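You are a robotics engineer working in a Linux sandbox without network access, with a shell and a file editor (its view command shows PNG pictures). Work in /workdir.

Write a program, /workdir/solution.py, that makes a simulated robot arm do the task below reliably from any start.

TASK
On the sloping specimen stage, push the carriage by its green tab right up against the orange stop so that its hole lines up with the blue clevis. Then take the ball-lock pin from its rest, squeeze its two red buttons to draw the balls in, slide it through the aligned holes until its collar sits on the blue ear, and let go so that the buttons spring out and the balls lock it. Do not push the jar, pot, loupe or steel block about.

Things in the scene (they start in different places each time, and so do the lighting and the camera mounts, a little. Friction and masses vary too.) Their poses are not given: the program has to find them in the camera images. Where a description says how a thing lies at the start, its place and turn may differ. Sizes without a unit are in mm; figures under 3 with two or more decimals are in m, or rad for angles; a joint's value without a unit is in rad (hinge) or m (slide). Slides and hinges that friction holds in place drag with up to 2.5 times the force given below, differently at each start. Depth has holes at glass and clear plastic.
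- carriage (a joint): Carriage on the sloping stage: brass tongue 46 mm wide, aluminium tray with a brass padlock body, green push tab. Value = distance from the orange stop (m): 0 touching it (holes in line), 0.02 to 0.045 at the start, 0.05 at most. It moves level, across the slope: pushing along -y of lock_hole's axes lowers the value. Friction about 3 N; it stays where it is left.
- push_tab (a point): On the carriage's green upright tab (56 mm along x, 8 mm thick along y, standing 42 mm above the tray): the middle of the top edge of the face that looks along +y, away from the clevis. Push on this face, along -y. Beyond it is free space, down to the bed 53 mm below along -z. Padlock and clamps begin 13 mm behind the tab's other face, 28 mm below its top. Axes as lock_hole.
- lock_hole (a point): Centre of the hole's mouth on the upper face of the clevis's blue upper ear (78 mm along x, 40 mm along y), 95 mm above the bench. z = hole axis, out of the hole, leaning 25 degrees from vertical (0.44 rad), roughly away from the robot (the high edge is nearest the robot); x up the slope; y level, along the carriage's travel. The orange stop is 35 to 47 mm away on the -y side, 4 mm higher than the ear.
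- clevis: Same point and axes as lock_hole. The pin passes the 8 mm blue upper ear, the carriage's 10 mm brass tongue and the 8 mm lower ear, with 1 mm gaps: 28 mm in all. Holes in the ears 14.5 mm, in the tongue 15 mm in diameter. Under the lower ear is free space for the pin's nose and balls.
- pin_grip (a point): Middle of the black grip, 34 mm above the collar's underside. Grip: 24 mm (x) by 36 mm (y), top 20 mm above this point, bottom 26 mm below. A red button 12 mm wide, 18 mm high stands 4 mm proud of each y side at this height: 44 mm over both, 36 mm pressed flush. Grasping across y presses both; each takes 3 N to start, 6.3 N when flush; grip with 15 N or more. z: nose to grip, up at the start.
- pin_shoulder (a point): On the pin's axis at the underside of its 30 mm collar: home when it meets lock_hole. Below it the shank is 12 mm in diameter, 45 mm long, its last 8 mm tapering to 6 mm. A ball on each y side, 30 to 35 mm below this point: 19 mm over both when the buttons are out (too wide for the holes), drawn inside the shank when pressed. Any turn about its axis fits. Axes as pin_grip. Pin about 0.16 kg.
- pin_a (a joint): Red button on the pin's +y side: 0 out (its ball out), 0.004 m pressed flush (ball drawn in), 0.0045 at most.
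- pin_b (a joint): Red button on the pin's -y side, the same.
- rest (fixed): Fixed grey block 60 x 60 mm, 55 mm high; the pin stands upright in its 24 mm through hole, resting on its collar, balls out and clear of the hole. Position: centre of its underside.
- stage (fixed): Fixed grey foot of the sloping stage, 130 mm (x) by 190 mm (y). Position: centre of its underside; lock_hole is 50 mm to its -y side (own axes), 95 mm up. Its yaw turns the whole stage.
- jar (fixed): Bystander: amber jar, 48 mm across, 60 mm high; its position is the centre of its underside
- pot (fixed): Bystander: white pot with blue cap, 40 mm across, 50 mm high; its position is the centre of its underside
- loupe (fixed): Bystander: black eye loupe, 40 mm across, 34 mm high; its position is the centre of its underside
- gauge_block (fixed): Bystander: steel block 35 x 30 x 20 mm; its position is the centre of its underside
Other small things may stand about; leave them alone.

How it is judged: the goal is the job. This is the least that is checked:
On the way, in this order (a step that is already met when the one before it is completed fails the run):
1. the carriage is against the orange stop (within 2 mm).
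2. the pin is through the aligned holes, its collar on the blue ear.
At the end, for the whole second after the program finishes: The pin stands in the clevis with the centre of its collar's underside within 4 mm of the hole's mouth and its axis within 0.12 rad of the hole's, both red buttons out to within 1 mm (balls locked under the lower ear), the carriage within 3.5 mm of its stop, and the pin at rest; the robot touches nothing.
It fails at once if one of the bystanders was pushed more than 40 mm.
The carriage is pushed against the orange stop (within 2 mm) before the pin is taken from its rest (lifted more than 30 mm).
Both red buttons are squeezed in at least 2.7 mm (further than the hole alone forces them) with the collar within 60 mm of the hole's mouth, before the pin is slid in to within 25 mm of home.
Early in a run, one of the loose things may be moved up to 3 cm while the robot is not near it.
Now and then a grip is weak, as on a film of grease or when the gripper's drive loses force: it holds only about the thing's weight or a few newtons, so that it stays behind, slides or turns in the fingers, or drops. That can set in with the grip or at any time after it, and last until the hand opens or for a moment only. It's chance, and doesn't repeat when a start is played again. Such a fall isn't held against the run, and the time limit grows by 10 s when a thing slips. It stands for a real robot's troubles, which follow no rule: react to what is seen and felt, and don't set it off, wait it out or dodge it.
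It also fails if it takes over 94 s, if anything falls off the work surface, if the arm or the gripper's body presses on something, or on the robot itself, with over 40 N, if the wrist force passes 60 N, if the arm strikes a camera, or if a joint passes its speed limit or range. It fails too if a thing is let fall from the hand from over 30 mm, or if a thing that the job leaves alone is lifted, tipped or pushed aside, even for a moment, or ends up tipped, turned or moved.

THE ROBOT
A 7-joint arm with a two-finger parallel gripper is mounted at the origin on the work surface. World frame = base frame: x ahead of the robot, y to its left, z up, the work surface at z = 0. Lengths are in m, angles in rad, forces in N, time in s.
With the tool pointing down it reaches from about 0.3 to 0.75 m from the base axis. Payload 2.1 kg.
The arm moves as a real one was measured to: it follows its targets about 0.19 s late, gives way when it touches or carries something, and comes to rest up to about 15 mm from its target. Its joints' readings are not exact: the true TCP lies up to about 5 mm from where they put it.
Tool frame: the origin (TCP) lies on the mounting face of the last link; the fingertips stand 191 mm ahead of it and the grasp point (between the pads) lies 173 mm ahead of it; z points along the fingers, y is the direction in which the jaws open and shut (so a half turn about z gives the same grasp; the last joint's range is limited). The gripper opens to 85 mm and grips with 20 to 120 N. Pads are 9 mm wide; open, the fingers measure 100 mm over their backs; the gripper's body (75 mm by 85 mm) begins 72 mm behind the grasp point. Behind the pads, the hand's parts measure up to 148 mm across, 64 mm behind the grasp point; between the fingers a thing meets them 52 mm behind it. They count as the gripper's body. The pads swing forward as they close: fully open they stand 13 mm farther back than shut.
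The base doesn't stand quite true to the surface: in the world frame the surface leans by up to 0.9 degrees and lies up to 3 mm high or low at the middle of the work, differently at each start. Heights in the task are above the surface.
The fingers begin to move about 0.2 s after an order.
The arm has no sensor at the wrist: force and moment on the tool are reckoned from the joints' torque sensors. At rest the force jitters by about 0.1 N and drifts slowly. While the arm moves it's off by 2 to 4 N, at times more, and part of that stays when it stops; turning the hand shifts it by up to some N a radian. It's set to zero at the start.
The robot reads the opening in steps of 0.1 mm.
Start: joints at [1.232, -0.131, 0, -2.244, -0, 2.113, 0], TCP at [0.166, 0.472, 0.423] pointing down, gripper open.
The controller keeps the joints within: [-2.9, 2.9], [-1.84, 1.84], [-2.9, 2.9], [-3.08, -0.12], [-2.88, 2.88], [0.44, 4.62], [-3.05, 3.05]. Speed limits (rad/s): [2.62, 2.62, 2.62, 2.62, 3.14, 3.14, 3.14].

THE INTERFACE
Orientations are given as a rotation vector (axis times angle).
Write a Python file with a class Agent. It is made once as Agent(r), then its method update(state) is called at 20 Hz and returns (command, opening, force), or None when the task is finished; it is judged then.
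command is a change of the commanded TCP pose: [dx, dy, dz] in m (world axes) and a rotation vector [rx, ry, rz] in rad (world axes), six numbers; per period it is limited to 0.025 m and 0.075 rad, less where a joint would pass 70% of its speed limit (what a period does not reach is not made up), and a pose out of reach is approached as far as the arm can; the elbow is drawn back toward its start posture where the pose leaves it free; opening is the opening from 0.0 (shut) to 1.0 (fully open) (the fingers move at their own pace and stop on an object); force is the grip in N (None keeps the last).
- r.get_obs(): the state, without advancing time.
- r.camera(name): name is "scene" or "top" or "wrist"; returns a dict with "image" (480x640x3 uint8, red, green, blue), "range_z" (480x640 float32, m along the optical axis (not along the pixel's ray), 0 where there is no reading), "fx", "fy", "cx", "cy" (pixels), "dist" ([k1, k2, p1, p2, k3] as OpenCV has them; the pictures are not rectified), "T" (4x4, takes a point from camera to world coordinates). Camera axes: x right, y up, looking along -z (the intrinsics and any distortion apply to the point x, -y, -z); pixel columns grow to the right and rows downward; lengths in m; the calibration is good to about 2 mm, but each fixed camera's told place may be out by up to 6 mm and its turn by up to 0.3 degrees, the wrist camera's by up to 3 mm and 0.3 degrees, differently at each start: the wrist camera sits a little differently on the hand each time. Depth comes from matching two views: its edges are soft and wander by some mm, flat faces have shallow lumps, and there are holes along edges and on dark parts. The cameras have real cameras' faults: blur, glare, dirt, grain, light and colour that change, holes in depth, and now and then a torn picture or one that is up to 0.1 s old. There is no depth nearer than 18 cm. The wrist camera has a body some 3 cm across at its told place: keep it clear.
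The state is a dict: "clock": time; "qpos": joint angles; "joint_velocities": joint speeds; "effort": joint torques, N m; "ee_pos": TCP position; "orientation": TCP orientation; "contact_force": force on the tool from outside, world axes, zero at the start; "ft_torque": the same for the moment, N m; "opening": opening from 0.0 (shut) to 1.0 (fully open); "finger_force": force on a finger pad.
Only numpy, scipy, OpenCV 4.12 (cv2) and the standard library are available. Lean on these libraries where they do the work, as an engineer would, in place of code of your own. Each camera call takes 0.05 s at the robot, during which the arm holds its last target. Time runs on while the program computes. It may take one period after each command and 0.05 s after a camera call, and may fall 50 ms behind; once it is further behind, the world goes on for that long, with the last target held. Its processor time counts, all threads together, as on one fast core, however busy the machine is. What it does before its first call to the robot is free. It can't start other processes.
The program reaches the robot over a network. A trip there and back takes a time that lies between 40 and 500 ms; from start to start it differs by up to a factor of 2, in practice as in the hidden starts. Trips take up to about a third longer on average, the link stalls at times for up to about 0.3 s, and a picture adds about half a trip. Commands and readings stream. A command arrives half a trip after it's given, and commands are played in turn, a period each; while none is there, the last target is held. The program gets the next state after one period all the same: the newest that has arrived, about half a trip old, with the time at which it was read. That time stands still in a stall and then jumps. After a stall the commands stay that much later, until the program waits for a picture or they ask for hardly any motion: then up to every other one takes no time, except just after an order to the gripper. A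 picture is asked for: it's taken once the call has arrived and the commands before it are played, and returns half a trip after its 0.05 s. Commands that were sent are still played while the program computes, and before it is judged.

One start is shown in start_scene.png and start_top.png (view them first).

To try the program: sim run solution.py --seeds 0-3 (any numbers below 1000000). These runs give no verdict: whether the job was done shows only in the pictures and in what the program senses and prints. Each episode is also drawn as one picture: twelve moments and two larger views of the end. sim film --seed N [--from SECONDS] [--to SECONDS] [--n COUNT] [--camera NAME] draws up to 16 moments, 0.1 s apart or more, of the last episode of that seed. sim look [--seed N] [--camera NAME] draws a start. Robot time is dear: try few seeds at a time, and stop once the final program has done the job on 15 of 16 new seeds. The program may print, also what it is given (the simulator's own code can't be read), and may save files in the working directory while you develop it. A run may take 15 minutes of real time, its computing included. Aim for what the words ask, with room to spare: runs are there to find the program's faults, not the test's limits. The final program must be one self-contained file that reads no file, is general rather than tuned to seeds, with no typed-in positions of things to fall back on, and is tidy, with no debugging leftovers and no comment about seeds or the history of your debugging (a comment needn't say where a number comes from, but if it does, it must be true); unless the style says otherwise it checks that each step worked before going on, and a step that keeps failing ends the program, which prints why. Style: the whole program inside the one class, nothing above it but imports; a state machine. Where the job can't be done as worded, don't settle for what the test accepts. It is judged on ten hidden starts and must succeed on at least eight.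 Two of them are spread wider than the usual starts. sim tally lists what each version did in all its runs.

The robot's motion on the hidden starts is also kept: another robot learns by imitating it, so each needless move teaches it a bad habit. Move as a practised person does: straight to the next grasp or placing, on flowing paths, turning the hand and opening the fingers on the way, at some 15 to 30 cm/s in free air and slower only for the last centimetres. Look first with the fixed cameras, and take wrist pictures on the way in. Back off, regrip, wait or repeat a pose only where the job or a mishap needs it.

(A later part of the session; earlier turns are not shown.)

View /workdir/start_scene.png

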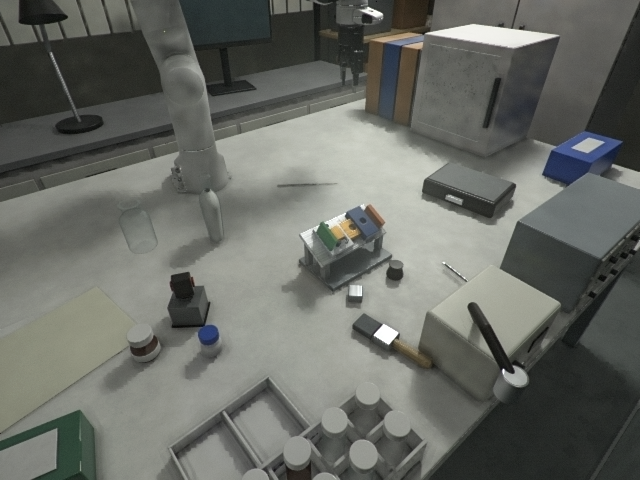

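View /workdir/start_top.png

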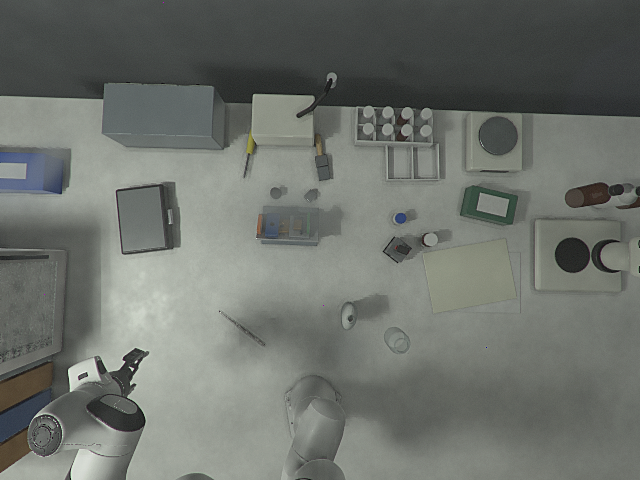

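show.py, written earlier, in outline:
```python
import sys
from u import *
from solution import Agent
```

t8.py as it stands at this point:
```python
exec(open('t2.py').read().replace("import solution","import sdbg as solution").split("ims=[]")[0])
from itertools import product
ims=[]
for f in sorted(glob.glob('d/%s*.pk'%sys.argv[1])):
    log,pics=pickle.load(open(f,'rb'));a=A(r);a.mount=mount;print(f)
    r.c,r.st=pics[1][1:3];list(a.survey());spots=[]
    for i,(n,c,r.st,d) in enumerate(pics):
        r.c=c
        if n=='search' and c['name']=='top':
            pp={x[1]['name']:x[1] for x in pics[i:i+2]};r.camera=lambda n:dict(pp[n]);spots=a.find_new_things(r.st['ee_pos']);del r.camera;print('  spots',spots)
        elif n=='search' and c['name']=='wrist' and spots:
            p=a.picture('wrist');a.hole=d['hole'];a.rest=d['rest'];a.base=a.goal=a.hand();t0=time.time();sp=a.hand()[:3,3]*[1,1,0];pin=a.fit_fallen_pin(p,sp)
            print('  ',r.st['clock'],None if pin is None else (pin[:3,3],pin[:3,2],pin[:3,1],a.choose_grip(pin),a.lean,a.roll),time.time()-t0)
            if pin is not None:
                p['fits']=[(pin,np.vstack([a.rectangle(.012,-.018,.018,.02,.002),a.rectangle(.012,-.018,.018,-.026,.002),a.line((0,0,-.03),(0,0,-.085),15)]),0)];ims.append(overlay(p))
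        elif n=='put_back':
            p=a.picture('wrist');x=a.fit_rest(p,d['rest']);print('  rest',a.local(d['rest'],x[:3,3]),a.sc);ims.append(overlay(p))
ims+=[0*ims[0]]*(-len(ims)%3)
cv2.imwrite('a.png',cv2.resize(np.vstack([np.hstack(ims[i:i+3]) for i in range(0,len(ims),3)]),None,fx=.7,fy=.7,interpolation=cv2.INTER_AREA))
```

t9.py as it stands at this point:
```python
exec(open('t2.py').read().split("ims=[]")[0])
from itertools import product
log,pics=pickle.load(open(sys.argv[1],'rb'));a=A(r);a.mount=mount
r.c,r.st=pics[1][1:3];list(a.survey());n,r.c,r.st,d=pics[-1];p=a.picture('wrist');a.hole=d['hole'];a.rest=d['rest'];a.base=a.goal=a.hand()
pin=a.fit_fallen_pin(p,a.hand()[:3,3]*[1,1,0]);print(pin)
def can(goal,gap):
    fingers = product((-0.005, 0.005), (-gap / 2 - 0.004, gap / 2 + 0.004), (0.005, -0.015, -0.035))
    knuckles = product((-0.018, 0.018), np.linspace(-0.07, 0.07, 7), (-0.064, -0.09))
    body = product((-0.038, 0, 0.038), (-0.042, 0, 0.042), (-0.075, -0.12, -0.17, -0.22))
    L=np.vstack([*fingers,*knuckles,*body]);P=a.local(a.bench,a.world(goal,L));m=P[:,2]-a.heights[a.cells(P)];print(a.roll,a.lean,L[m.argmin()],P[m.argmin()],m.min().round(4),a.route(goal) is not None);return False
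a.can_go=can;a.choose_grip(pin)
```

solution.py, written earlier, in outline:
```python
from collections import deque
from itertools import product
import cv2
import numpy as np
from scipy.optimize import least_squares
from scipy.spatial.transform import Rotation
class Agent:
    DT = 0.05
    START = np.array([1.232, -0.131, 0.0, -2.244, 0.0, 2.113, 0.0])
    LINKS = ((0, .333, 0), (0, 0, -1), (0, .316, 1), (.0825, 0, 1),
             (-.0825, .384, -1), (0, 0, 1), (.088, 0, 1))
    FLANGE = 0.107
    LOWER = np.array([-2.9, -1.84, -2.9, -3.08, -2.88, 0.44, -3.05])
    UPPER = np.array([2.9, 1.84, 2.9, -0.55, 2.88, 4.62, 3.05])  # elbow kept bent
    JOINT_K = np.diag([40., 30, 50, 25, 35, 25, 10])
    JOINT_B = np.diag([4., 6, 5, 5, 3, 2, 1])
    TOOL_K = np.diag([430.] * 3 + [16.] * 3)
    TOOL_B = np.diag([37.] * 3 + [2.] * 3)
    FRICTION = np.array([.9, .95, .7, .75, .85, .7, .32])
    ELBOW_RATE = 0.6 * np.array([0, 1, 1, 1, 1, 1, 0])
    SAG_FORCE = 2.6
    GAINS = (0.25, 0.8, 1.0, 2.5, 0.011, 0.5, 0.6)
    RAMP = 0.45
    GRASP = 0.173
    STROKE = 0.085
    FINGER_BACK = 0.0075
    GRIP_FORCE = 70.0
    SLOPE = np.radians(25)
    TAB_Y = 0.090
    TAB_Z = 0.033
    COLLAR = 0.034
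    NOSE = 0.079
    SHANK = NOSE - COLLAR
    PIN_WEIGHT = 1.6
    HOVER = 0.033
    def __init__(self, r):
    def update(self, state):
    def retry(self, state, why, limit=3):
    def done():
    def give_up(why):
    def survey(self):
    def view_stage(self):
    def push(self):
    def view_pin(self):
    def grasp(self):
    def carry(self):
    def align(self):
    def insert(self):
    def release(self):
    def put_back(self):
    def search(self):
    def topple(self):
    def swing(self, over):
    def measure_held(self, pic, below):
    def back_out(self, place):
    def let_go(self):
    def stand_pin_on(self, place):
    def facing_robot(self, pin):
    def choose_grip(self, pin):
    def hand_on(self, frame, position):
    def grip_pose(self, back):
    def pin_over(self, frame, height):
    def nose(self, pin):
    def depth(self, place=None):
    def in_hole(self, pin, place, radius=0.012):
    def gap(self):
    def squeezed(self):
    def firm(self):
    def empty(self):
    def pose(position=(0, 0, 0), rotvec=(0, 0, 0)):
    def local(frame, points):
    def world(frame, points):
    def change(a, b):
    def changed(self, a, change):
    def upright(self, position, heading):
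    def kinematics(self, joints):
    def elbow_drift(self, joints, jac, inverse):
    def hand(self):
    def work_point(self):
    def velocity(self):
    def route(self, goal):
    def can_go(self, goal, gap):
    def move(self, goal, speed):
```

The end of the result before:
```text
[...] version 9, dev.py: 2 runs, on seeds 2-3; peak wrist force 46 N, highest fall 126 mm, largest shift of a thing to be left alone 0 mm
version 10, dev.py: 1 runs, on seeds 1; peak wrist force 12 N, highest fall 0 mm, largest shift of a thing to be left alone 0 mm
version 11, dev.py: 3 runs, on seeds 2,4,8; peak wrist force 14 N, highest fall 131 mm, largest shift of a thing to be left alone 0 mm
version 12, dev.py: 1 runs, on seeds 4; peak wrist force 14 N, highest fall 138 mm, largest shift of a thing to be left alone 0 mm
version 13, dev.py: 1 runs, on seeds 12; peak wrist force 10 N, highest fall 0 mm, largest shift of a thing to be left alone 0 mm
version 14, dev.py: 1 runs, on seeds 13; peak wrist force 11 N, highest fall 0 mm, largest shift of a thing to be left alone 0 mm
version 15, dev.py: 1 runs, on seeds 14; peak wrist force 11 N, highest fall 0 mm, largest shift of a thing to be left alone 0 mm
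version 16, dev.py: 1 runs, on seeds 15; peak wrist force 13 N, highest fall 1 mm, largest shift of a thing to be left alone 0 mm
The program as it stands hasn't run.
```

```bash
cd /workdir && cat > q.py <<'E'
import sys
from show import *
log,pics=pickle.load(open(glob.glob('d/%s*.pk'%sys.argv[1])[0],'rb'))
t0,t1=float(sys.argv[2]),float(sys.argv[3])
for l in log:
    s=l['st']
    if t0<s['clock']<t1:
        H=l['hole']
        print('%.2f'%s['clock'],l['state'],((l['wp']-H[:3,3])@H[:3,:3]*1e3).round(1),((l['ref'][:3]@np.r_[l['point'],1]-H[:3,3])@H[:3,:3]*1e3).round(1),(s['contact_force']@H[:3,:3]).round(1),'%.1f %.1f'%(s['opening']*85,s['finger_force']),np.linalg.norm(l['press']).round(1))
E
python3 q.py h2_ 11.2 22.5 | awk 'NR%2==0'; python3 show.py h2_
```

View /workdir/a.png

```text
11.28 grasp [  77.6 -273.4  -45.3] [  79.5 -273.7  -41.8] [ 0.5 -0.8 -0.8] 65.3 0.0 0.0
11.39 grasp [  78.1 -274.1  -44. ] [  79.5 -273.7  -41.8] [ 0.8 -0.7 -0.8] 49.2 0.0 0.0
11.49 carry [  45.9 -275.1 -113.3] [  46.7 -273.8 -113. ] [4.3 1.  3.6] 34.7 42.2 0.0
11.59 carry [  46.2 -275.3 -112.1] [  48.  -273.8 -110.4] [ 0.  -1.8 -0.8] 34.0 70.1 0.0
11.68 carry [  46.3 -274.7 -112.7] [  51.9 -273.8 -102. ] [-0.2 -2.4 -1.2] 34.0 70.1 0.0
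11.78 carry [  46.4 -273.8 -113.3] [  58.7 -273.8  -87.4] [ 0.7 -2.3 -0.1] 34.0 70.2 0.0
11.86 carry [  46.4 -273.9 -112.8] [  67.6 -273.8  -68.3] [ 0.  -2.2 -1.2] 34.0 70.2 0.0
11.99 carry [  49. -274. -108.] [  76.9 -273.7  -48.3] [-1.6 -2.6 -2. ] 34.0 70.2 0.0
12.07 carry [  52.9 -273.5 -101. ] [  85.1 -270.7  -28.1] [-1.4 -2.1 -3.6] 34.0 70.2 0.0
12.18 carry [  61.3 -272.4  -81.3] [  90.1 -261.5   -9.1] [-1.4 -1.1 -2.9] 34.0 70.2 0.0
12.29 carry [  70.8 -271.4  -56. ] [  90.  -245.1    5.5] [-0.9 -2.5 -2.2] 34.0 70.2 0.0
12.38 carry [  79.7 -269.9  -33.7] [  85.3 -223.9   14.3] [ 0.1 -2.3 -2.8] 34.0 70.2 0.0
12.47 carry [  88.1 -265.3  -13.3] [  78.  -201.7   18.7] [ 0.5 -3.5 -1.9] 34.0 70.2 0.0
12.59 carry [  93.8 -250.9    7.4] [  70.2 -179.4   21.9] [ 1.7 -4.8 -1.6] 34.0 70.3 0.0
12.67 carry [  93.  -235.4   16.4] [  62.4 -157.2   25.2] [ 1.8 -4.  -0.5] 34.0 70.3 0.0
12.79 carry [  84.7 -202.7   23.7] [  54.6 -134.8   28.6] [ 0.1 -3.2 -1.2] 34.0 70.3 0.0
12.88 carry [  78.2 -179.9   25.3] [  46.9 -112.5   32.2] [ 0.6 -2.7 -1.4] 34.0 70.2 0.0
12.98 carry [  70.  -153.6   27.8] [ 39.1 -90.1  35.8] [ 0.2 -3.2 -1.4] 34.0 70.2 0.0
13.08 carry [  61.7 -133.3   30.6] [ 31.4 -67.7  39.5] [ 0.4 -1.7 -1.6] 34.0 70.2 0.0
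13.18 carry [  53.5 -117.9   33. ] [ 23.5 -45.3  42.8] [-0.1 -2.9 -1.4] 34.0 70.2 0.0
13.29 carry [ 45.9 -99.1  34.9] [ 15.1 -24.6  43.5] [ 1.3 -3.9 -2.1] 34.0 70.2 0.0
13.38 carry [ 39.9 -81.7  37.4] [ 7.6 -9.6 40.9] [ 0.2 -3.7 -1.8] 34.0 70.2 0.0
13.49 carry [ 31.8 -58.   41.8] [ 2.5 -1.9 36.8] [ 0.8 -2.3 -1.3] 34.0 70.2 0.0
13.57 carry [ 25.1 -38.8  44.9] [ 0.3 -0.  33.7] [ 0.1 -1.6 -0.8] 34.0 70.3 0.0
13.69 carry [ 14.6 -14.3  46.4] [ 0.  0. 33.] [ 0.8 -1.2 -0.6] 34.0 70.3 0.0
13.79 align [ 5.6  0.5 43.1] [-0. -0. 33.] [ 0.2 -1.3 -0.5] 34.0 70.3 0.0
13.89 align [-1.3  7.4 37. ] [-0. -0. 33.] [-0.1 -1.2 -0.2] 34.0 70.3 0.0
13.97 align [-2.5  8.5 32.2] [-0. -0. 33.] [-0.4 -1.  -0.7] 34.0 70.2 0.0
14.09 align [-2.3  4.8 30. ] [-0. -0. 33.] [ 0.7 -1.9 -0.5] 34.0 70.2 0.0
14.49 insert [-5.3 -1.9 29.8] [-3.7  1.1 30.3] [ 0.7 -1.2 -0.9] 34.0 70.2 0.0
14.60 insert [-5.2 -1.8 31.3] [-2.8  0.9 30. ] [ 0.4 -1.7 -1.6] 34.0 70.2 0.0
14.70 insert [-5.2 -1.4 31.9] [-1.6  0.5 28.9] [ 0.3 -2.1 -1.5] 34.0 70.2 0.0
14.79 insert [-5.1 -0.4 31.8] [-0.5  0.2 26.7] [-0.2 -2.1 -1.1] 34.0 70.2 0.0
14.89 insert [-4.4  0.7 31.1] [-0.   0.  23.2] [ 0.1 -2.1 -1. ] 34.0 70.2 0.0
15.00 insert [-3.   1.3 29.8] [ 0.  -0.  18.9] [ 0.1 -1.8 -0.8] 34.0 70.2 0.0
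15.07 insert [-2.1  1.3 28.4] [-0.  -0.  14.4] [-0.2 -1.3 -0.7] 34.0 70.2 0.0
15.19 insert [-1.1  0.8 25.2] [ 0.  -0.   9.9] [ 0.2 -1.5 -1.6] 34.0 70.2 0.0
15.30 insert [-0.8  0.2 20.9] [-0.  -0.   5.4] [ 0.4 -0.9 -1.1] 34.0 70.2 0.0
15.39 insert [-0.8 -0.1 16.6] [ 0.  -0.   0.9] [ 0.1 -1.9 -1. ] 34.0 70.2 0.0
15.50 insert [-1.  -0.2 11.1] [-0.  -0.  -3.6] [ 0.1 -3.  -0.7] 34.0 70.2 0.0
15.60 insert [-1.  -0.3  6.3] [ 0.  -0.  -8.1] [ 0.8 -3.  -0.9] 34.0 70.2 0.0
15.68 insert [-1.  -0.3  2.8] [ -0.   -0.  -12.6] [ 1.1 -3.3 -0.4] 34.0 70.2 0.0
15.80 insert [-1.1 -0.3 -2.7] [  0.   -0.  -17.1] [ 0.1 -2.4 -0.8] 34.0 70.2 0.0
15.90 insert [-2.4 -0.6 -6.2] [  0.   -0.  -21.6] [-0.  -2.4 -1.5] 34.0 70.2 0.0
15.99 insert [-3.2 -0.9 -9.5] [  0.   -0.  -26.1] [ 0.5 -2.  -1.5] 34.0 70.3 0.0
16.10 insert [ -3.2  -0.9 -14.6] [  0.   -0.  -30.6] [ 0.5 -1.8 -0.6] 34.0 70.3 0.0
16.19 insert [ -3.3  -1.  -18.8] [ -0.   -0.  -35.1] [-0.4 -2.  -0.1] 34.0 70.3 0.0
16.30 insert [ -3.3  -1.2 -23.6] [  0.   -0.  -39.4] [-1.7 -2.2  0.3] 34.0 70.3 1.4
16.40 insert [ -3.3  -1.4 -27.8] [  0.   -0.  -42.6] [-0.8 -2.  -0. ] 34.0 70.3 2.8
16.50 insert [ -3.4  -1.4 -32. ] [  0.   -0.  -44.4] [-1.  -2.7 -0.1] 34.0 70.3 4.2
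16.60 insert [ -3.4  -1.5 -36.3] [  0.  -0. -45.] [-2.  -2.1 -0.5] 34.0 70.2 5.6
16.69 insert [ -3.4  -1.7 -40.3] [  0.  -0. -45.] [-2.3 -2.3  0.8] 34.0 70.2 7.0
16.80 insert [ -3.4  -1.8 -44.2] [  0.  -0. -45.] [-3.4 -3.1  0.8] 34.0 70.2 7.0
17.29 insert [ -3.7  -1.8 -44.6] [ -0.   -0.  -44.6] [ 0.2 -2.3  6.7] 34.0 70.8 0.0
17.39 insert [ -3.7  -1.8 -44.6] [ -0.1  -0.1 -42.5] [ 0.3 -2.2  6.8] 34.0 70.8 0.0
17.51 insert [ -3.7  -1.8 -44.5] [ -0.3  -0.2 -37.9] [ 0.2 -2.5  4.4] 34.0 70.8 0.0
17.61 insert [ -3.6  -1.7 -44.2] [ -0.7  -0.3 -31. ] [-2.4 -2.7 -0.8] 34.0 70.1 0.0
17.70 insert [ -3.6  -1.6 -43.2] [ -1.   -0.5 -23. ] [-2.2 -2.2 -1.3] 34.0 70.1 0.0
17.81 insert [ -3.5  -1.5 -38.9] [ -1.4  -0.7 -15. ] [-1.8 -2.4 -2.5] 34.0 70.1 0.0
17.88 insert [ -3.5  -1.4 -34.3] [-1.8 -0.9 -7. ] [-0.5 -1.7 -2.4] 34.0 70.1 0.0
17.99 insert [ -3.4  -1.3 -26.4] [-2.2 -1.1  1. ] [-0.4 -2.2 -1.6] 34.0 70.2 0.0
18.11 insert [ -3.3  -1.1 -16.7] [-2.6 -1.2  9. ] [ 0.3 -2.1 -2.3] 34.0 70.2 0.0
18.20 insert [-3.3 -1.2 -9. ] [-2.9 -1.4 17. ] [ 0.5 -2.1 -2.6] 34.0 70.2 0.0
18.31 insert [-2.5 -1.2 -0.1] [-3.3 -1.6 24.3] [ 1.2 -2.9 -1.7] 34.0 70.2 0.0
18.39 insert [-2.1 -1.5  6.6] [-3.5 -1.7 29.6] [ 0.1 -1.6 -1. ] 34.0 70.2 0.0
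18.50 insert [-2.  -1.8 15.5] [-3.7 -1.8 32.3] [ 0.7 -2.1 -2.6] 34.0 70.2 0.0
18.59 insert [-2.  -2.  22.9] [-3.7 -1.8 33. ] [ 0.3 -1.4 -1.6] 34.0 70.2 0.0
18.71 align [-2.2 -2.2 30.9] [-3.7 -1.8 33. ] [-0.8 -1.7 -0.2] 34.0 70.2 0.0
18.79 align [-2.2 -2.2 34.5] [-3.2 -1.5 33. ] [-0.4 -2.1 -0.8] 34.0 70.2 0.0
18.90 align [-2.5 -2.2 36.4] [-2.2 -1.  33. ] [ 0.  -2.  -0.5] 34.0 70.2 0.0
19.01 align [-2.5 -2.  36.2] [-1.  -0.5 33. ] [-0.2 -2.2 -0.4] 34.0 70.2 0.0
19.11 align [-2.5 -1.6 35.9] [-0.2 -0.1 33. ] [ 0.1 -2.2 -0.4] 34.0 70.2 0.0
19.21 align [-1.6 -0.7 35. ] [-0. -0. 33.] [-0.  -3.2 -0.2] 34.0 70.2 0.0
19.57 insert [ 1.2  0.3 33.5] [ 0.2 -0.3 33. ] [ 0.1 -3.1 -0. ] 34.0 70.2 0.0
19.68 insert [ 1.1  0.3 33.5] [ 0.2 -0.3 32. ] [ 0.  -3.4 -0.1] 34.0 70.2 0.0
19.74 insert [ 1.2  0.3 33.5] [ 0.1 -0.1 30.1] [-0.  -3.2  0. ] 34.0 70.2 0.0
19.88 insert [ 1.2  0.2 33.5] [ 0. -0. 27.] [-0.1 -3.2 -0.3] 34.0 70.2 0.0
19.98 insert [ 1.3  0.1 33.2] [ 0.  -0.  23.2] [-0.1 -3.1 -0.3] 34.0 70.2 0.0
20.07 insert [ 1.6  0.  31.9] [-0.  -0.  18.9] [ 0.3 -3.1  0.1] 34.0 70.2 0.0
20.18 insert [ 1.4 -0.1 28.7] [-0.  -0.  14.4] [ 0.4 -3.   0.2] 34.0 70.2 0.0
20.27 insert [ 1.1 -0.2 24.6] [-0.  -0.   9.9] [-0.4 -3.1  0.6] 34.0 70.2 0.0
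20.38 insert [ 0.8 -0.2 19.8] [ 0.  -0.   5.4] [-0.2 -2.8 -0.1] 34.0 70.2 0.0
20.47 insert [ 0.5 -0.3 15.3] [-0.  -0.   0.9] [ 0.4 -2.5 -0.3] 34.0 70.2 0.0
20.57 insert [ 0.3 -0.3 10.5] [-0.  -0.  -3.6] [ 0.1 -3.6 -0.7] 34.0 70.2 0.0
20.68 insert [ 0.1 -0.4  5.7] [-0.  -0.  -8.1] [ 0.3 -3.2 -1.4] 34.0 70.2 0.0
20.77 insert [-0.2 -0.4  1.8] [ -0.   -0.  -12.6] [-0.2 -2.7 -1.3] 34.0 70.2 0.0
20.87 insert [-1.  -0.4 -2.3] [ -0.   -0.  -17.1] [-0.3 -2.5 -0.8] 34.0 70.2 0.0
20.97 insert [-2.2 -0.8 -5.9] [ -0.   -0.  -21.6] [-0.6 -2.5 -0.6] 34.0 70.3 0.0
21.07 insert [-3.1 -1.1 -9.6] [ -0.   -0.  -26.1] [-0.5 -2.3 -1.2] 34.0 70.3 0.0
21.15 insert [ -3.1  -1.3 -13.5] [ -0.   -0.  -30.6] [-1.4 -1.9 -1. ] 34.0 70.3 0.0
21.27 insert [ -3.1  -1.4 -19.2] [ -0.   -0.  -35.1] [-1.5 -2.7 -0.8] 34.0 70.3 0.0
21.38 insert [ -3.2  -1.4 -23.4] [ -0.   -0.  -39.4] [-1.1 -3.  -0.4] 34.0 70.3 1.4
21.48 insert [ -3.2  -1.5 -27.6] [ -0.   -0.  -42.6] [-0.9 -2.7 -0.1] 34.0 70.3 2.8
21.55 insert [ -3.2  -1.6 -30.8] [ -0.   -0.  -44.4] [-1.5 -2.5 -0.5] 34.0 70.3 4.2
21.67 insert [ -3.3  -1.6 -35.7] [ -0.  -0. -45.] [-1.6 -2.2  0.5] 34.0 70.3 5.6
21.77 insert [ -3.3  -1.8 -40.1] [ -0.  -0. -45.] [-2.2 -2.8 -0.1] 34.0 70.3 7.0
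21.86 insert [ -3.2  -1.8 -43.9] [ -0.  -0. -45.] [-2.6 -3.1 -0. ] 34.0 70.3 7.0
22.38 release [ -3.7  -1.9 -44.4] [ -0.  -0. -45.] [ 0.5 -3.   4.8] 34.0 70.9 4.2
22.49 release [ -3.6  -1.9 -44.4] [ -0.  -0. -45.] [ 0.5 -3.1  4.7] 34.0 70.9 1.4
```

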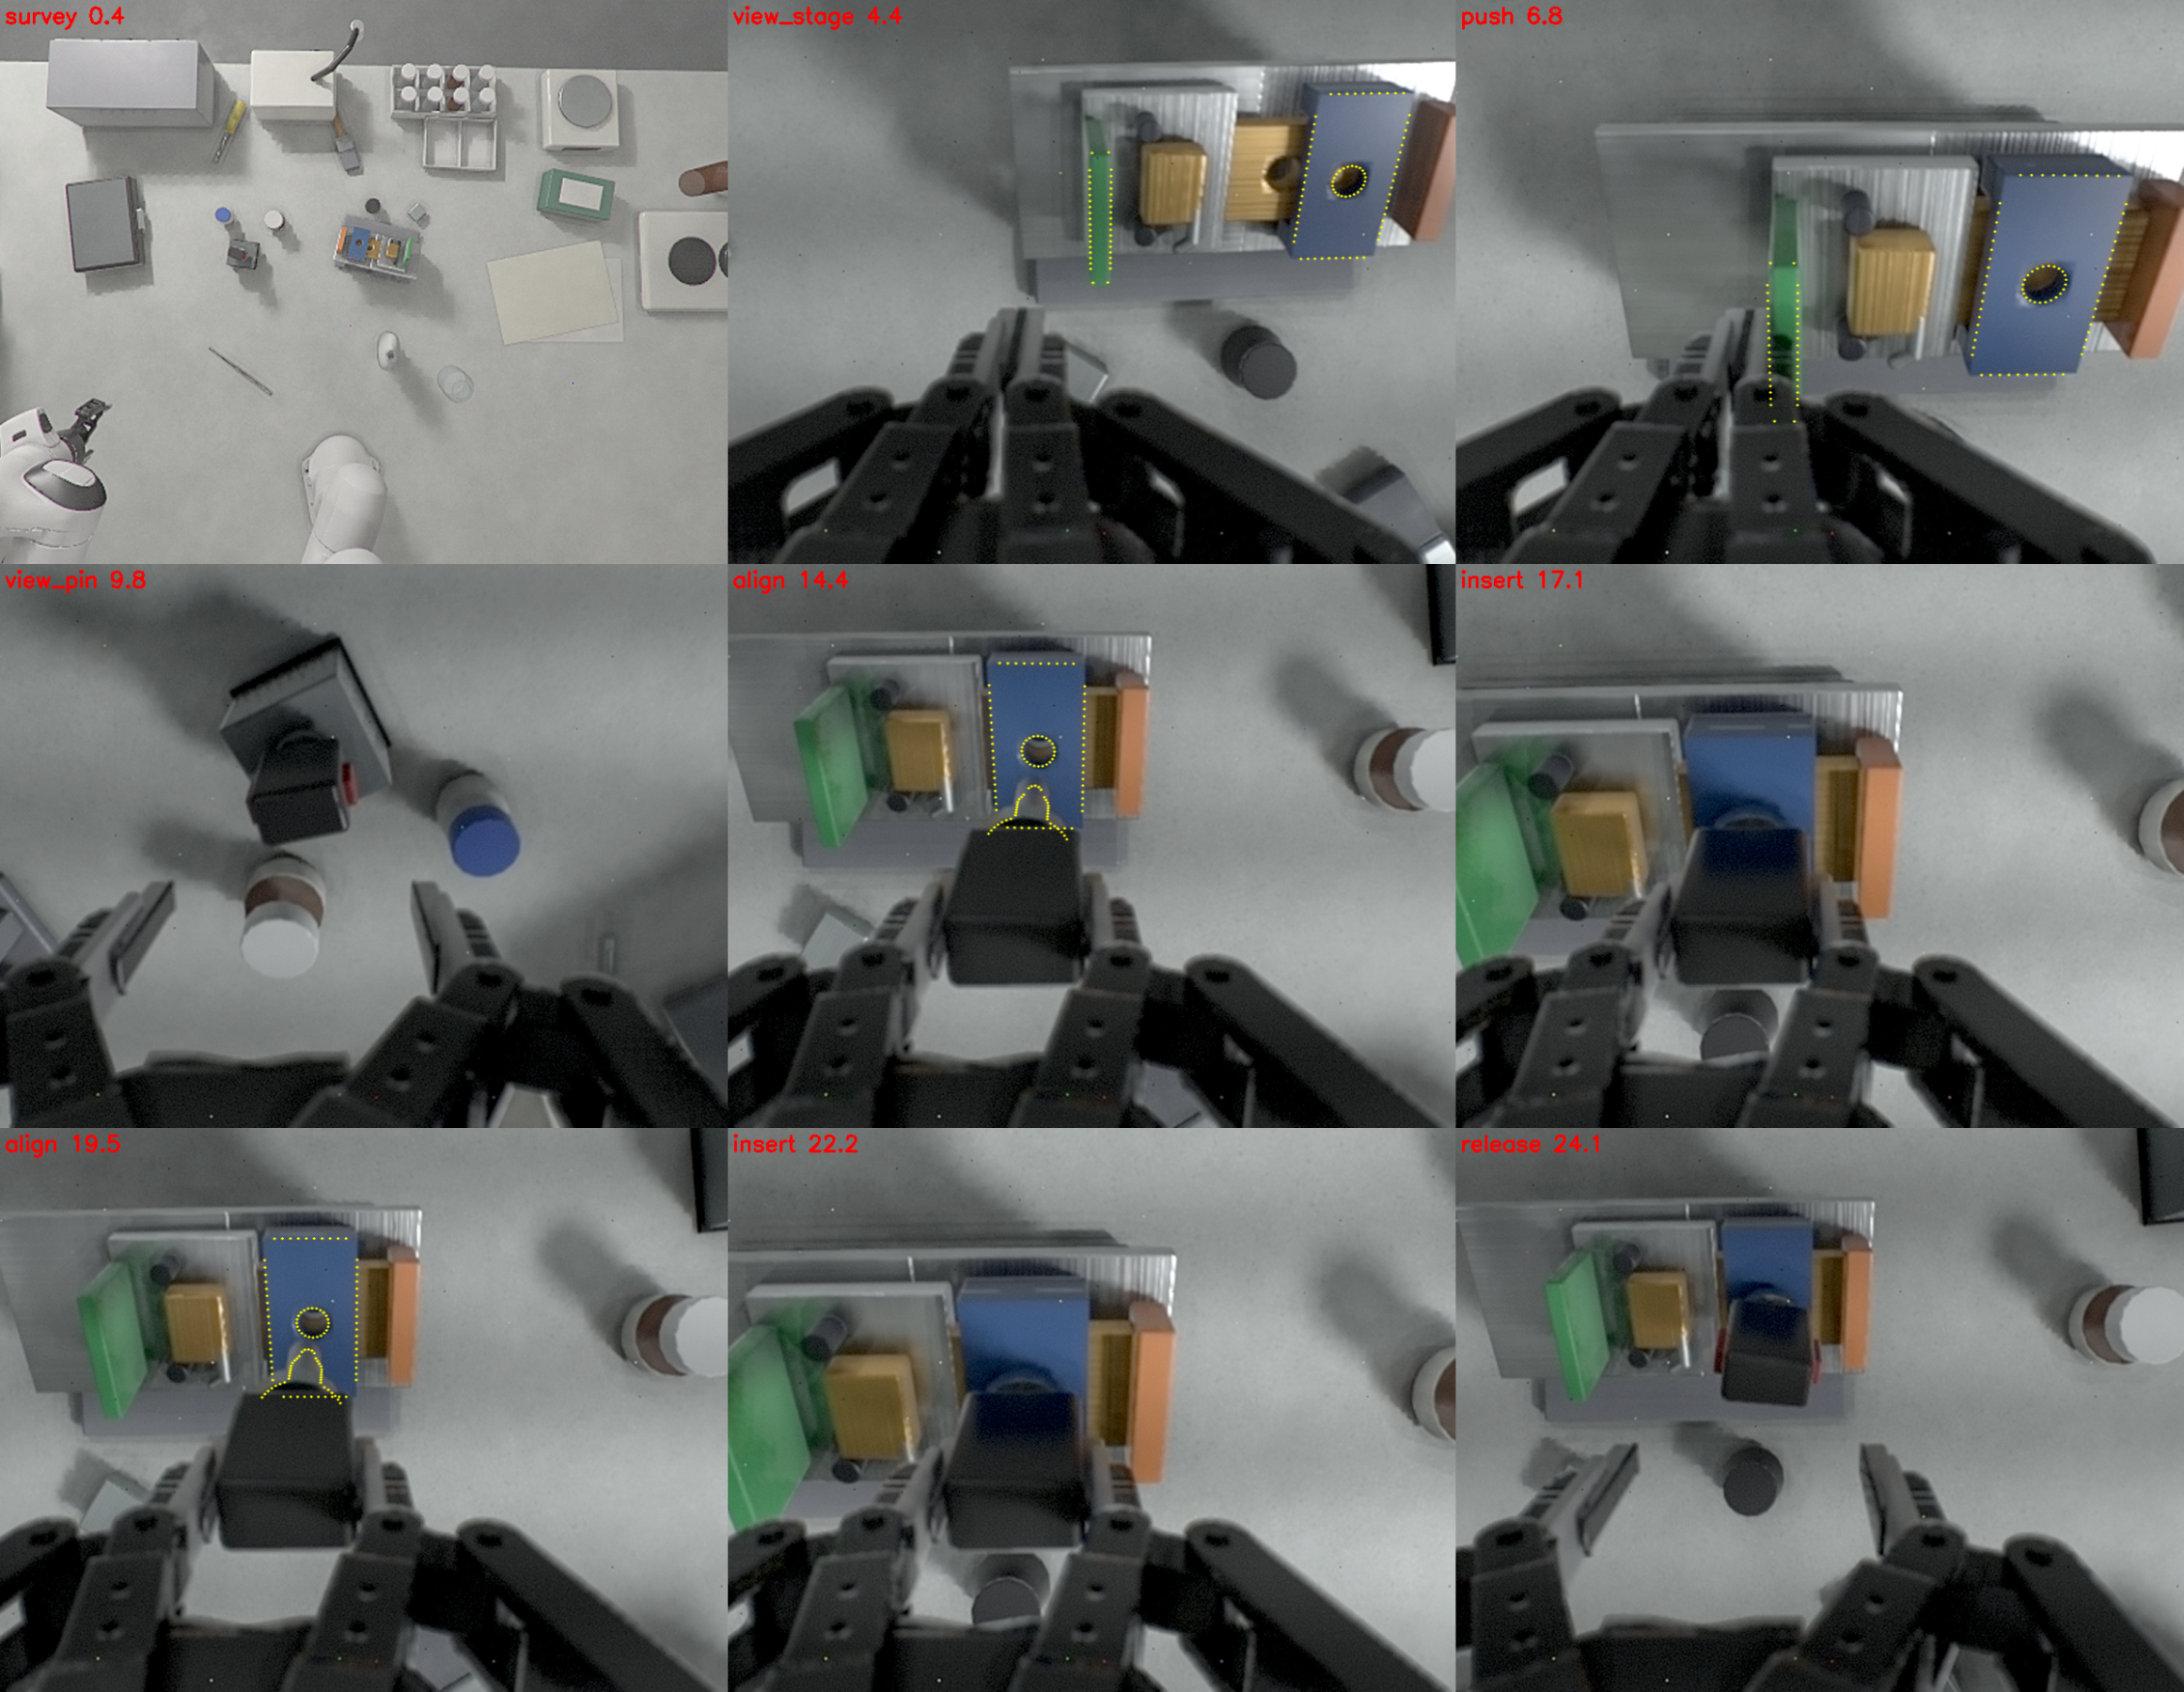

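```bash
cd /workdir && cat > t8.py <<'E'
import sys
from show import *
for f in sorted(glob.glob('d/*.pk')):
    try: log,pics=pickle.load(open(f,'rb'))
    except Exception: continue
    for n,p,o,d in pics:
        if n!='insert' or 'mount' not in d: continue
        a=Agent(None);a.obs=o
        for k,v in d.items():setattr(a,k,v)
        p=dict(p)
        h=a.fit_held(p,a.hole,fine=False)
        if h is None: print(f,'%.1f'%o['clock'],None);continue
        pin=a.hand()@h
        print(f,'%.1f'%o['clock'],'same' if h is a.held else 'moved',(a.local(a.hole,a.nose(pin))*1e3).round(1),'%.3f'%(pin[:3,2]@a.hole[:3,2]),a.in_hole(pin,a.hole),((h-a.held)[:3,3]*1e3).round(1))
E
python3 t8.py
```

```text
d/c_18707.pk 18.5 same [  0.3  -0.9 -45.3] 1.000 True [0. 0. 0.]
d/c_18708.pk 16.8 same [  1.4  -0.1 -46.1] 1.000 True [0. 0. 0.]
d/c_18709.pk 18.8 moved [  7.9  -0.1 -44.3] 0.996 True [-4.1  0.  -1.5]
d/c_19134.pk 19.6 same [  0.   -0.5 -45.5] 1.000 True [0. 0. 0.]
d/c_20503.pk 18.3 same [ -0.5   0.  -45.4] 1.000 True [0. 0. 0.]
d/e_24240.pk 16.1 same [  2.2  -0.7 -45.6] 1.000 True [0. 0. 0.]
d/e_24241.pk 16.6 same [  2.   -0.3 -45.9] 1.000 True [0. 0. 0.]
d/e_24242.pk 19.6 same [  2.1  -0.6 -46.1] 1.000 True [0. 0. 0.]
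d/f1_27014.pk 25.2 same [ -0.1  -0.3 -45.6] 1.000 True [0. 0. 0.]
d/g2_1404.pk 32.2 same [ -0.1  -1.  -45. ] 1.000 True [0. 0. 0.]
d/g3_2493.pk 40.1 same [  1.3  -0.7 -43.6] 1.000 True [0. 0. 0.]
d/h1_6822.pk 31.9 same [  1.6  -1.4 -41.6] 1.000 True [0. 0. 0.]
d/h2_7907.pk 17.1 moved [ 48.6  -1.5 -23.4] 0.497 False [11.9  0.  22.2]
d/h2_7907.pk 22.2 moved [  4.1  -1.9 -44. ] 0.998 True [-2.2  0.  -0.9]
d/h3_9142.pk 20.5 same [  0.8  -0.5 -45.6] 1.000 True [0. 0. 0.]
d/h4_10323.pk 17.7 same [ -0.2  -0.5 -45. ] 1.000 True [0. 0. 0.]
d/h5_11452.pk 21.0 moved [  7.5  -1.9 -16.9] 0.901 False [26.6  0.   4.4]
d/h5_11452.pk 42.5 same [  0.7  -0.2 -45.9] 1.000 True [0. 0. 0.]
```

```bash
cd /workdir && cat > t9.py <<'E'
import sys
from show import *
ims=[]
for tag in ('h2_','h5_','c_18709','h1_'):
    log,pics=pickle.load(open(glob.glob('d/%s*.pk'%tag)[0],'rb'))
    for n,p,o,d in pics:
        if n!='insert': continue
        a=Agent(None);a.obs=o
        for k,v in d.items():setattr(a,k,v)
        p=dict(p)
        hand=p['view']@np.linalg.inv(a.mount)
        im=(255*(p['image'][...,::-1]/255)**.6).astype(np.uint8)
        z=p['range_z'];dm=cv2.applyColorMap(np.clip((z-.17)/.15*255,0,255).astype(np.uint8),cv2.COLORMAP_TURBO);dm[z==0]=0
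        e=np.vstack([a.rectangle(.012,-.018,.018,.02,.003),a.rectangle(.012,-.018,.018,-.026,.003)])
        for uv in a.project(p,hand@a.held,e[:,:3]):
            for i in (im,dm):cv2.circle(i,tuple((uv*16).astype(int)),12,(0,255,255),-1,cv2.LINE_AA,4)
        ims.append(np.hstack([im[150:,150:500],dm[150:,150:500]]))
ims+=[0*ims[0]]*(-len(ims)%2)
cv2.imwrite('a.png',np.vstack([np.hstack(ims[i:i+2]) for i in range(0,len(ims),2)]))
E
python3 t9.py;python3 q.py h5_ 14 22 | awk 'NR%3==0'
```

View /workdir/a.png

```text
14.12 carry [-79.3 407.2 106.3] [-54.5 296.1  95.6] [-1.3  3.1 -1.2] 34.0 70.0 0.0
14.24 carry [-69.8 377.9 101.7] [-46.  259.3  91.2] [-2.   3.1  0.5] 34.0 69.9 0.0
14.43 carry [-55.  333.8  98.8] [-37.6 222.5  86.8] [-1.7  1.7  0.7] 34.0 70.0 0.0
14.57 carry [-48.5 302.4  97.8] [-29.1 185.6  82.5] [-1.3  2.5  0.5] 34.0 70.0 0.0
14.72 carry [-43.2 266.2  93.1] [-20.6 148.7  78.2] [-1.6  3.6 -0.1] 34.0 69.9 0.0
14.87 carry [-36.9 229.5  87.3] [-12.2 111.8  74. ] [-1.8  3.8 -0.7] 34.0 69.9 0.0
15.03 carry [-27.9 188.4  82.1] [-3.7 74.8 69.9] [-1.9  2.9 -0.4] 34.0 69.9 0.0
15.17 carry [-20.  155.7  78.7] [ 3.9 38.2 64.3] [-1.5  2.7 -0.4] 34.0 69.9 0.0
15.32 carry [-10.7 117.2  74.8] [ 6.4 10.7 53.1] [-2.1  2.9 -1. ] 34.0 69.9 0.0
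15.46 carry [-2.8 84.5 71.2] [ 3.1  0.5 40. ] [-2.1  2.5  0.3] 34.0 69.9 0.0
15.63 carry [ 7.4 41.1 65.5] [ 0.3 -0.  33.7] [-2.3  2.9  0.6] 34.0 70.0 0.0
15.78 carry [10.2 10.9 56.2] [ 0.  0. 33.] [-1.1  2.2 -0.4] 34.0 70.0 0.0
15.93 align [ 6.2 -1.2 39.5] [ 0.  0. 33.] [-2.   2.  -0.4] 34.0 70.0 0.0
16.08 align [-0.5 -0.9 28.4] [ 0.  0. 33.] [-1.8  1.8 -0.8] 34.0 69.9 0.0
16.60 insert [-3.2  2.3 30.1] [ 0.2  1.7 31.2] [-1.6  3.5 -1.3] 34.0 69.9 0.0
16.77 insert [-2.6  1.7 31.6] [ 0.1  0.8 29.4] [-1.9  3.2 -0.3] 34.0 69.9 0.0
16.93 insert [-2.3  1.4 31.6] [ 0.   0.1 25.1] [-2.2  3.5 -0.4] 34.0 69.9 0.0
17.07 insert [-1.4  0.8 30.3] [ 0.  -0.  18.9] [-2.4  2.9 -0.1] 34.0 69.9 0.0
17.23 insert [-0.5  0.2 26.5] [ 0.  -0.  12.1] [-2.5  2.9  0.1] 34.0 69.9 0.0
17.38 insert [-0.3 -0.4 19.9] [ 0.  -0.   5.4] [-2.2  3.6 -0.3] 34.0 69.9 0.0
17.52 insert [-0.5 -0.4 13. ] [-0.  -0.  -1.4] [-2.2  3.3 -0. ] 34.0 69.9 0.0
17.65 insert [-0.8 -0.3  7.2] [ 0.  -0.  -8.1] [-1.8  2.7 -0.2] 34.0 69.9 0.0
17.82 insert [-0.9 -0.2 -0.6] [  0.   -0.  -14.9] [-1.8  2.5  0.1] 34.0 69.9 0.0
17.98 insert [-0.8 -0.2 -7.2] [  0.   -0.  -21.6] [-1.1  2.2  0.5] 34.0 70.0 0.0
18.13 insert [  0.1  -0.6 -14. ] [  0.   -0.  -28.4] [-1.3  2.9  1.4] 34.0 70.0 0.0
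18.27 insert [  0.2  -1.  -19.5] [  0.   -0.  -35.1] [-0.8  3.1  2.7] 34.0 0.0 0.0
18.43 insert [  0.1  -1.4 -24.4] [  0.   -0.  -41.2] [-1.6  2.7  2.4] 34.0 0.0 2.1
18.57 insert [ -0.1  -1.9 -29.3] [  0.   -0.  -44.4] [0.8 4.2 9.9] 34.0 15.0 4.2
18.72 insert [ -0.7  -2.1 -29.1] [  0.  -0. -45.] [1.1 4.2 8.9] 30.4 72.5 6.3
18.86 insert [ -1.2  -2.1 -29.3] [  0.  -0. -45.] [ 1.6  4.2 12.1] 30.4 72.7 7.0
19.01 insert [ -1.   -2.  -29.4] [  0.  -0. -45.] [ 1.   3.9 12.6] 30.4 72.7 7.0
19.18 insert [ -1.1  -2.  -29.5] [  0.  -0. -45.] [ 1.   3.7 14. ] 30.4 72.8 7.0
19.33 insert [ -1.1  -2.  -29.4] [  0.  -0. -45.] [ 1.2  3.9 13.9] 30.4 72.8 7.0
19.48 insert [ -1.1  -2.  -29.5] [  0.  -0. -45.] [ 1.3  3.7 14.1] 30.4 72.8 7.0
19.62 insert [ -1.1  -1.9 -29.5] [  0.  -0. -45.] [ 1.4  4.  14. ] 30.4 72.8 7.0
19.76 insert [ -1.1  -2.  -29.5] [  0.  -0. -45.] [ 1.5  3.9 14.2] 30.4 72.8 7.0
19.93 insert [ -1.2  -2.  -29.4] [  0.  -0. -45.] [ 1.4  3.9 14.1] 30.4 72.9 7.0
20.07 insert [ -1.2  -1.9 -29.5] [  0.  -0. -45.] [ 1.6  4.  14.1] 30.4 72.9 7.0
20.23 insert [ -1.2  -1.9 -29.5] [  0.  -0. -45.] [ 1.6  3.9 13.9] 30.4 72.9 7.0
20.38 insert [ -1.2  -1.9 -29.5] [  0.  -0. -45.] [ 1.5  4.  14.1] 30.4 72.9 7.0
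20.53 insert [ -1.3  -2.  -29.5] [  0.  -0. -45.] [ 1.6  4.1 14.1] 30.4 72.9 7.0
20.99 insert [ -1.3  -2.  -29.5] [ -0.  -0. -45.] [ 1.7  4.2 14.3] 30.4 72.9 0.0
21.34 insert [ -1.3  -1.9 -29.5] [ -0.   -0.1 -42.5] [ 1.7  4.3 14.2] 30.4 72.9 0.0
21.48 insert [ -1.3  -2.  -29.3] [ -0.2  -0.3 -34.7] [ 1.7  4.5 11.9] 30.4 72.7 0.0
21.61 insert [ -1.3  -2.  -29.1] [ -0.4  -0.6 -23. ] [2.1 4.3 9.7] 30.4 72.6 0.0
21.77 insert [ -0.5  -2.  -28.7] [ -0.6  -0.9 -11. ] [0.5 2.7 4.5] 30.4 72.2 0.0
21.93 insert [  1.4  -1.7 -27.7] [-0.8 -1.2  1. ] [-1.7  0.4 -2.7] 30.4 71.8 0.0
```

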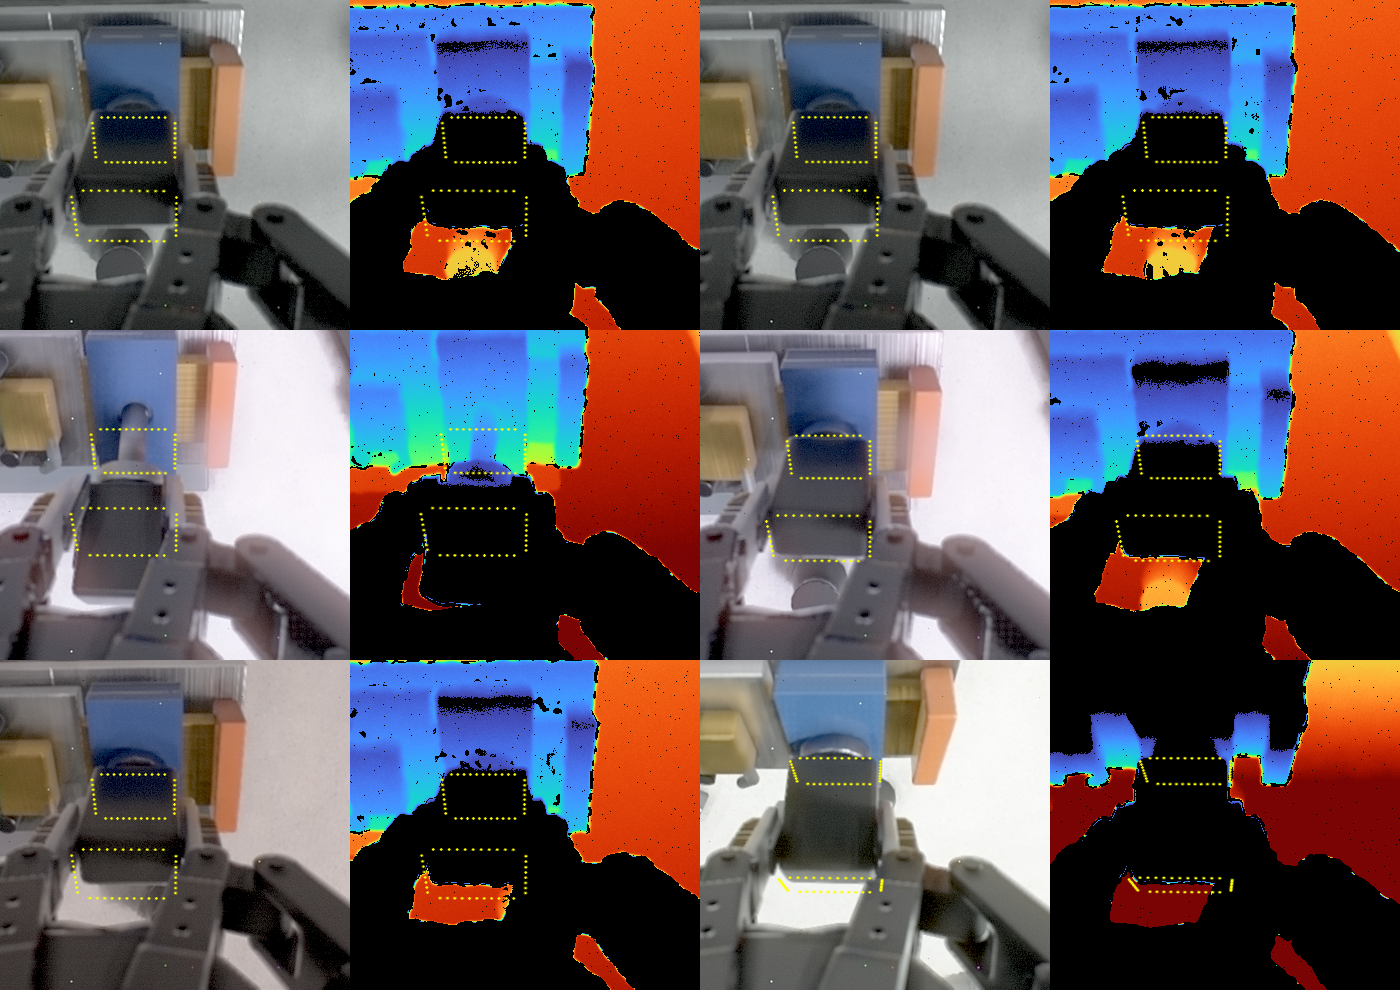

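```bash
cd /workdir && cat > t10.py <<'E'
import sys
from show import *
import solution
orig=solution.least_squares
F=[]
def ls(*a,**k):
    f=orig(*a,**k);F.append(f);return f
solution.least_squares=ls
for f in sorted(glob.glob('d/*.pk')):
    try: log,pics=pickle.load(open(f,'rb'))
    except Exception: continue
    for n,p,o,d in pics:
        if n not in('insert','align','put_back') or 'mount' not in d: continue
        a=Agent(None);a.obs=o
        for k,v in d.items():setattr(a,k,v)
        p=dict(p);F.clear()
        h=a.fit_held(p,a.rest if n=='put_back' else a.hole,fine=False)
        if not F: print(f,n,None);continue
        b=min(F,key=lambda f:f.cost)
        s=lambda f:'%s cost %.1f out %.2f'%((f.x*[1e3,1e3,30]).round(2),f.cost*1e6,(np.abs(f.fun)>.003).mean())
        print(f,n,'%.1f'%o['clock'],s(F[0]),'|',s(b) if len(F)>1 else '', 'NONE' if h is None else '')
E
python3 t10.py
```

```text
d/c_18707.pk align 15.9 [-0.21 -0.34  0.02] cost 3.0 out 0.00 |  
d/c_18707.pk insert 18.5 [0. 0. 0.] cost 0.0 out 0.00 |  
d/c_18708.pk align 13.7 [ 2.5   0.58 -0.  ] cost 4.9 out 0.00 |  
d/c_18708.pk insert 16.8 [-0.14 -0.22 -0.01] cost 0.0 out 0.00 |  
d/c_18709.pk align 16.2 [-1.05 -0.67 -0.  ] cost 8.4 out 0.00 |  
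d/c_18709.pk insert 18.8 [-4.07 -1.52 -0.1 ] cost 0.0 out 0.00 | [-4.07 -1.52 -0.1 ] cost 0.0 out 0.00 
d/c_19134.pk align 16.8 [-0.29 -0.15  0.01] cost 7.4 out 0.00 |  
d/c_19134.pk insert 19.6 [ 0.13 -0.01  0.  ] cost 0.0 out 0.00 |  
d/c_20503.pk align 15.7 [ 2.78 -0.12  0.  ] cost 17.6 out 0.01 |  
d/c_20503.pk insert 18.3 [ 0.61  1.04 -0.  ] cost 5.0 out 0.01 |  
d/e_24240.pk align 13.4 [ 2.18  1.15 -0.02] cost 25.0 out 0.02 |  
d/e_24240.pk insert 16.1 [ 0.46 -0.02 -0.01] cost 0.0 out 0.00 |  
d/e_24241.pk align 13.5 [ 2.17  0.17 -0.  ] cost 5.0 out 0.00 |  
d/e_24241.pk insert 16.6 [ 0.05  0.73 -0.03] cost 10.1 out 0.01 |  
d/e_24242.pk align 16.8 [-0.32 -0.36  0.01] cost 6.1 out 0.00 |  
d/e_24242.pk insert 19.6 [ 0.18 -0.23  0.  ] cost 0.0 out 0.00 |  
d/f1_27014.pk align 22.5 [ 0.64  0.14 -0.01] cost 12.0 out 0.01 |  
d/f1_27014.pk insert 25.2 [ 0.3  -0.18 -0.  ] cost 0.0 out 0.00 |  
d/f2_28425.pk put_back 15.9 [ 0.77 -2.53  0.01] cost 35.1 out 0.02 |  
d/f3_29613.pk put_back 25.4 [ 1.05  1.45 -0.02] cost 37.0 out 0.02 |  
d/f3_29614.pk align None
d/g2_1404.pk put_back 16.1 [-0.31 -0.88  0.02] cost 23.4 out 0.01 |  
d/g2_1404.pk put_back 20.0 [-3.57 -2.29 -0.02] cost 66.1 out 0.04 | [-3.57 -2.29 -0.02] cost 66.1 out 0.04 
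d/g2_1404.pk align 29.6 [0.18 0.55 0.01] cost 32.9 out 0.03 |  
d/g2_1404.pk insert 32.2 [-0.23  0.07  0.  ] cost 0.0 out 0.00 |  
d/g3_2492.pk put_back 15.9 [12.83 -1.34  0.16] cost 103.5 out 0.10 | [ -7.23 -35.42   0.56] cost 61.2 out 0.04 
d/g3_2493.pk align 37.1 [-2.52  0.77  0.01] cost 6.5 out 0.00 |  
d/g3_2493.pk insert 40.1 [-0.39  0.38 -0.  ] cost 0.0 out 0.00 |  
d/h1_6822.pk align 29.3 [-4.02  1.34  0.  ] cost 2.4 out 0.00 |  
d/h1_6822.pk insert 31.9 [-0.88  0.84 -0.01] cost 0.0 out 0.00 |  
d/h2_7907.pk align 14.4 [-0.35 -0.88 -0.  ] cost 22.9 out 0.02 |  
d/h2_7907.pk insert 17.1 [-3.06 -0.01 -0.1 ] cost 11.2 out 0.01 | [11.91 22.25 -1.06] cost 4.7 out 0.00 
d/h2_7907.pk align 19.5 [-4.47 -0.65 -0.  ] cost 18.5 out 0.01 |  
d/h2_7907.pk insert 22.2 [-2.14 -1.33 -0.07] cost 0.0 out 0.00 | [-2.17 -0.87 -0.07] cost 0.0 out 0.00 
d/h3_9142.pk align 14.2 [-1.26  0.24  0.01] cost 18.3 out 0.01 |  
d/h3_9142.pk align 17.8 [-0.05  0.71  0.  ] cost 3.6 out 0.00 |  
d/h3_9142.pk insert 20.5 [0. 0. 0.] cost 0.0 out 0.00 |  
d/h4_10323.pk align 14.7 [ 1.56  1.24 -0.  ] cost 3.4 out 0.00 |  
d/h4_10323.pk insert 17.7 [-0.4  -0.42  0.  ] cost 0.0 out 0.00 |  
d/h5_11452.pk align 16.5 [ 2.93  0.43 -0.02] cost 12.6 out 0.01 |  
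d/h5_11452.pk insert 21.0 [26.57  4.38 -0.46] cost 4.7 out 0.00 | [26.55  4.37 -0.46] cost 4.7 out 0.00 
d/h5_11452.pk align 23.5 [26.04  3.35 -0.44] cost 18.5 out 0.01 | [26.09  3.31 -0.44] cost 18.5 out 0.01 
d/h5_11452.pk put_back 27.8 [-1.95 -3.18  0.01] cost 44.8 out 0.02 |  
d/h5_11452.pk align 39.7 [ 2.68 -0.81  0.02] cost 24.5 out 0.01 |  
d/h5_11452.pk insert 42.5 [ 0.06  0.17 -0.01] cost 5.3 out 0.00 |
```

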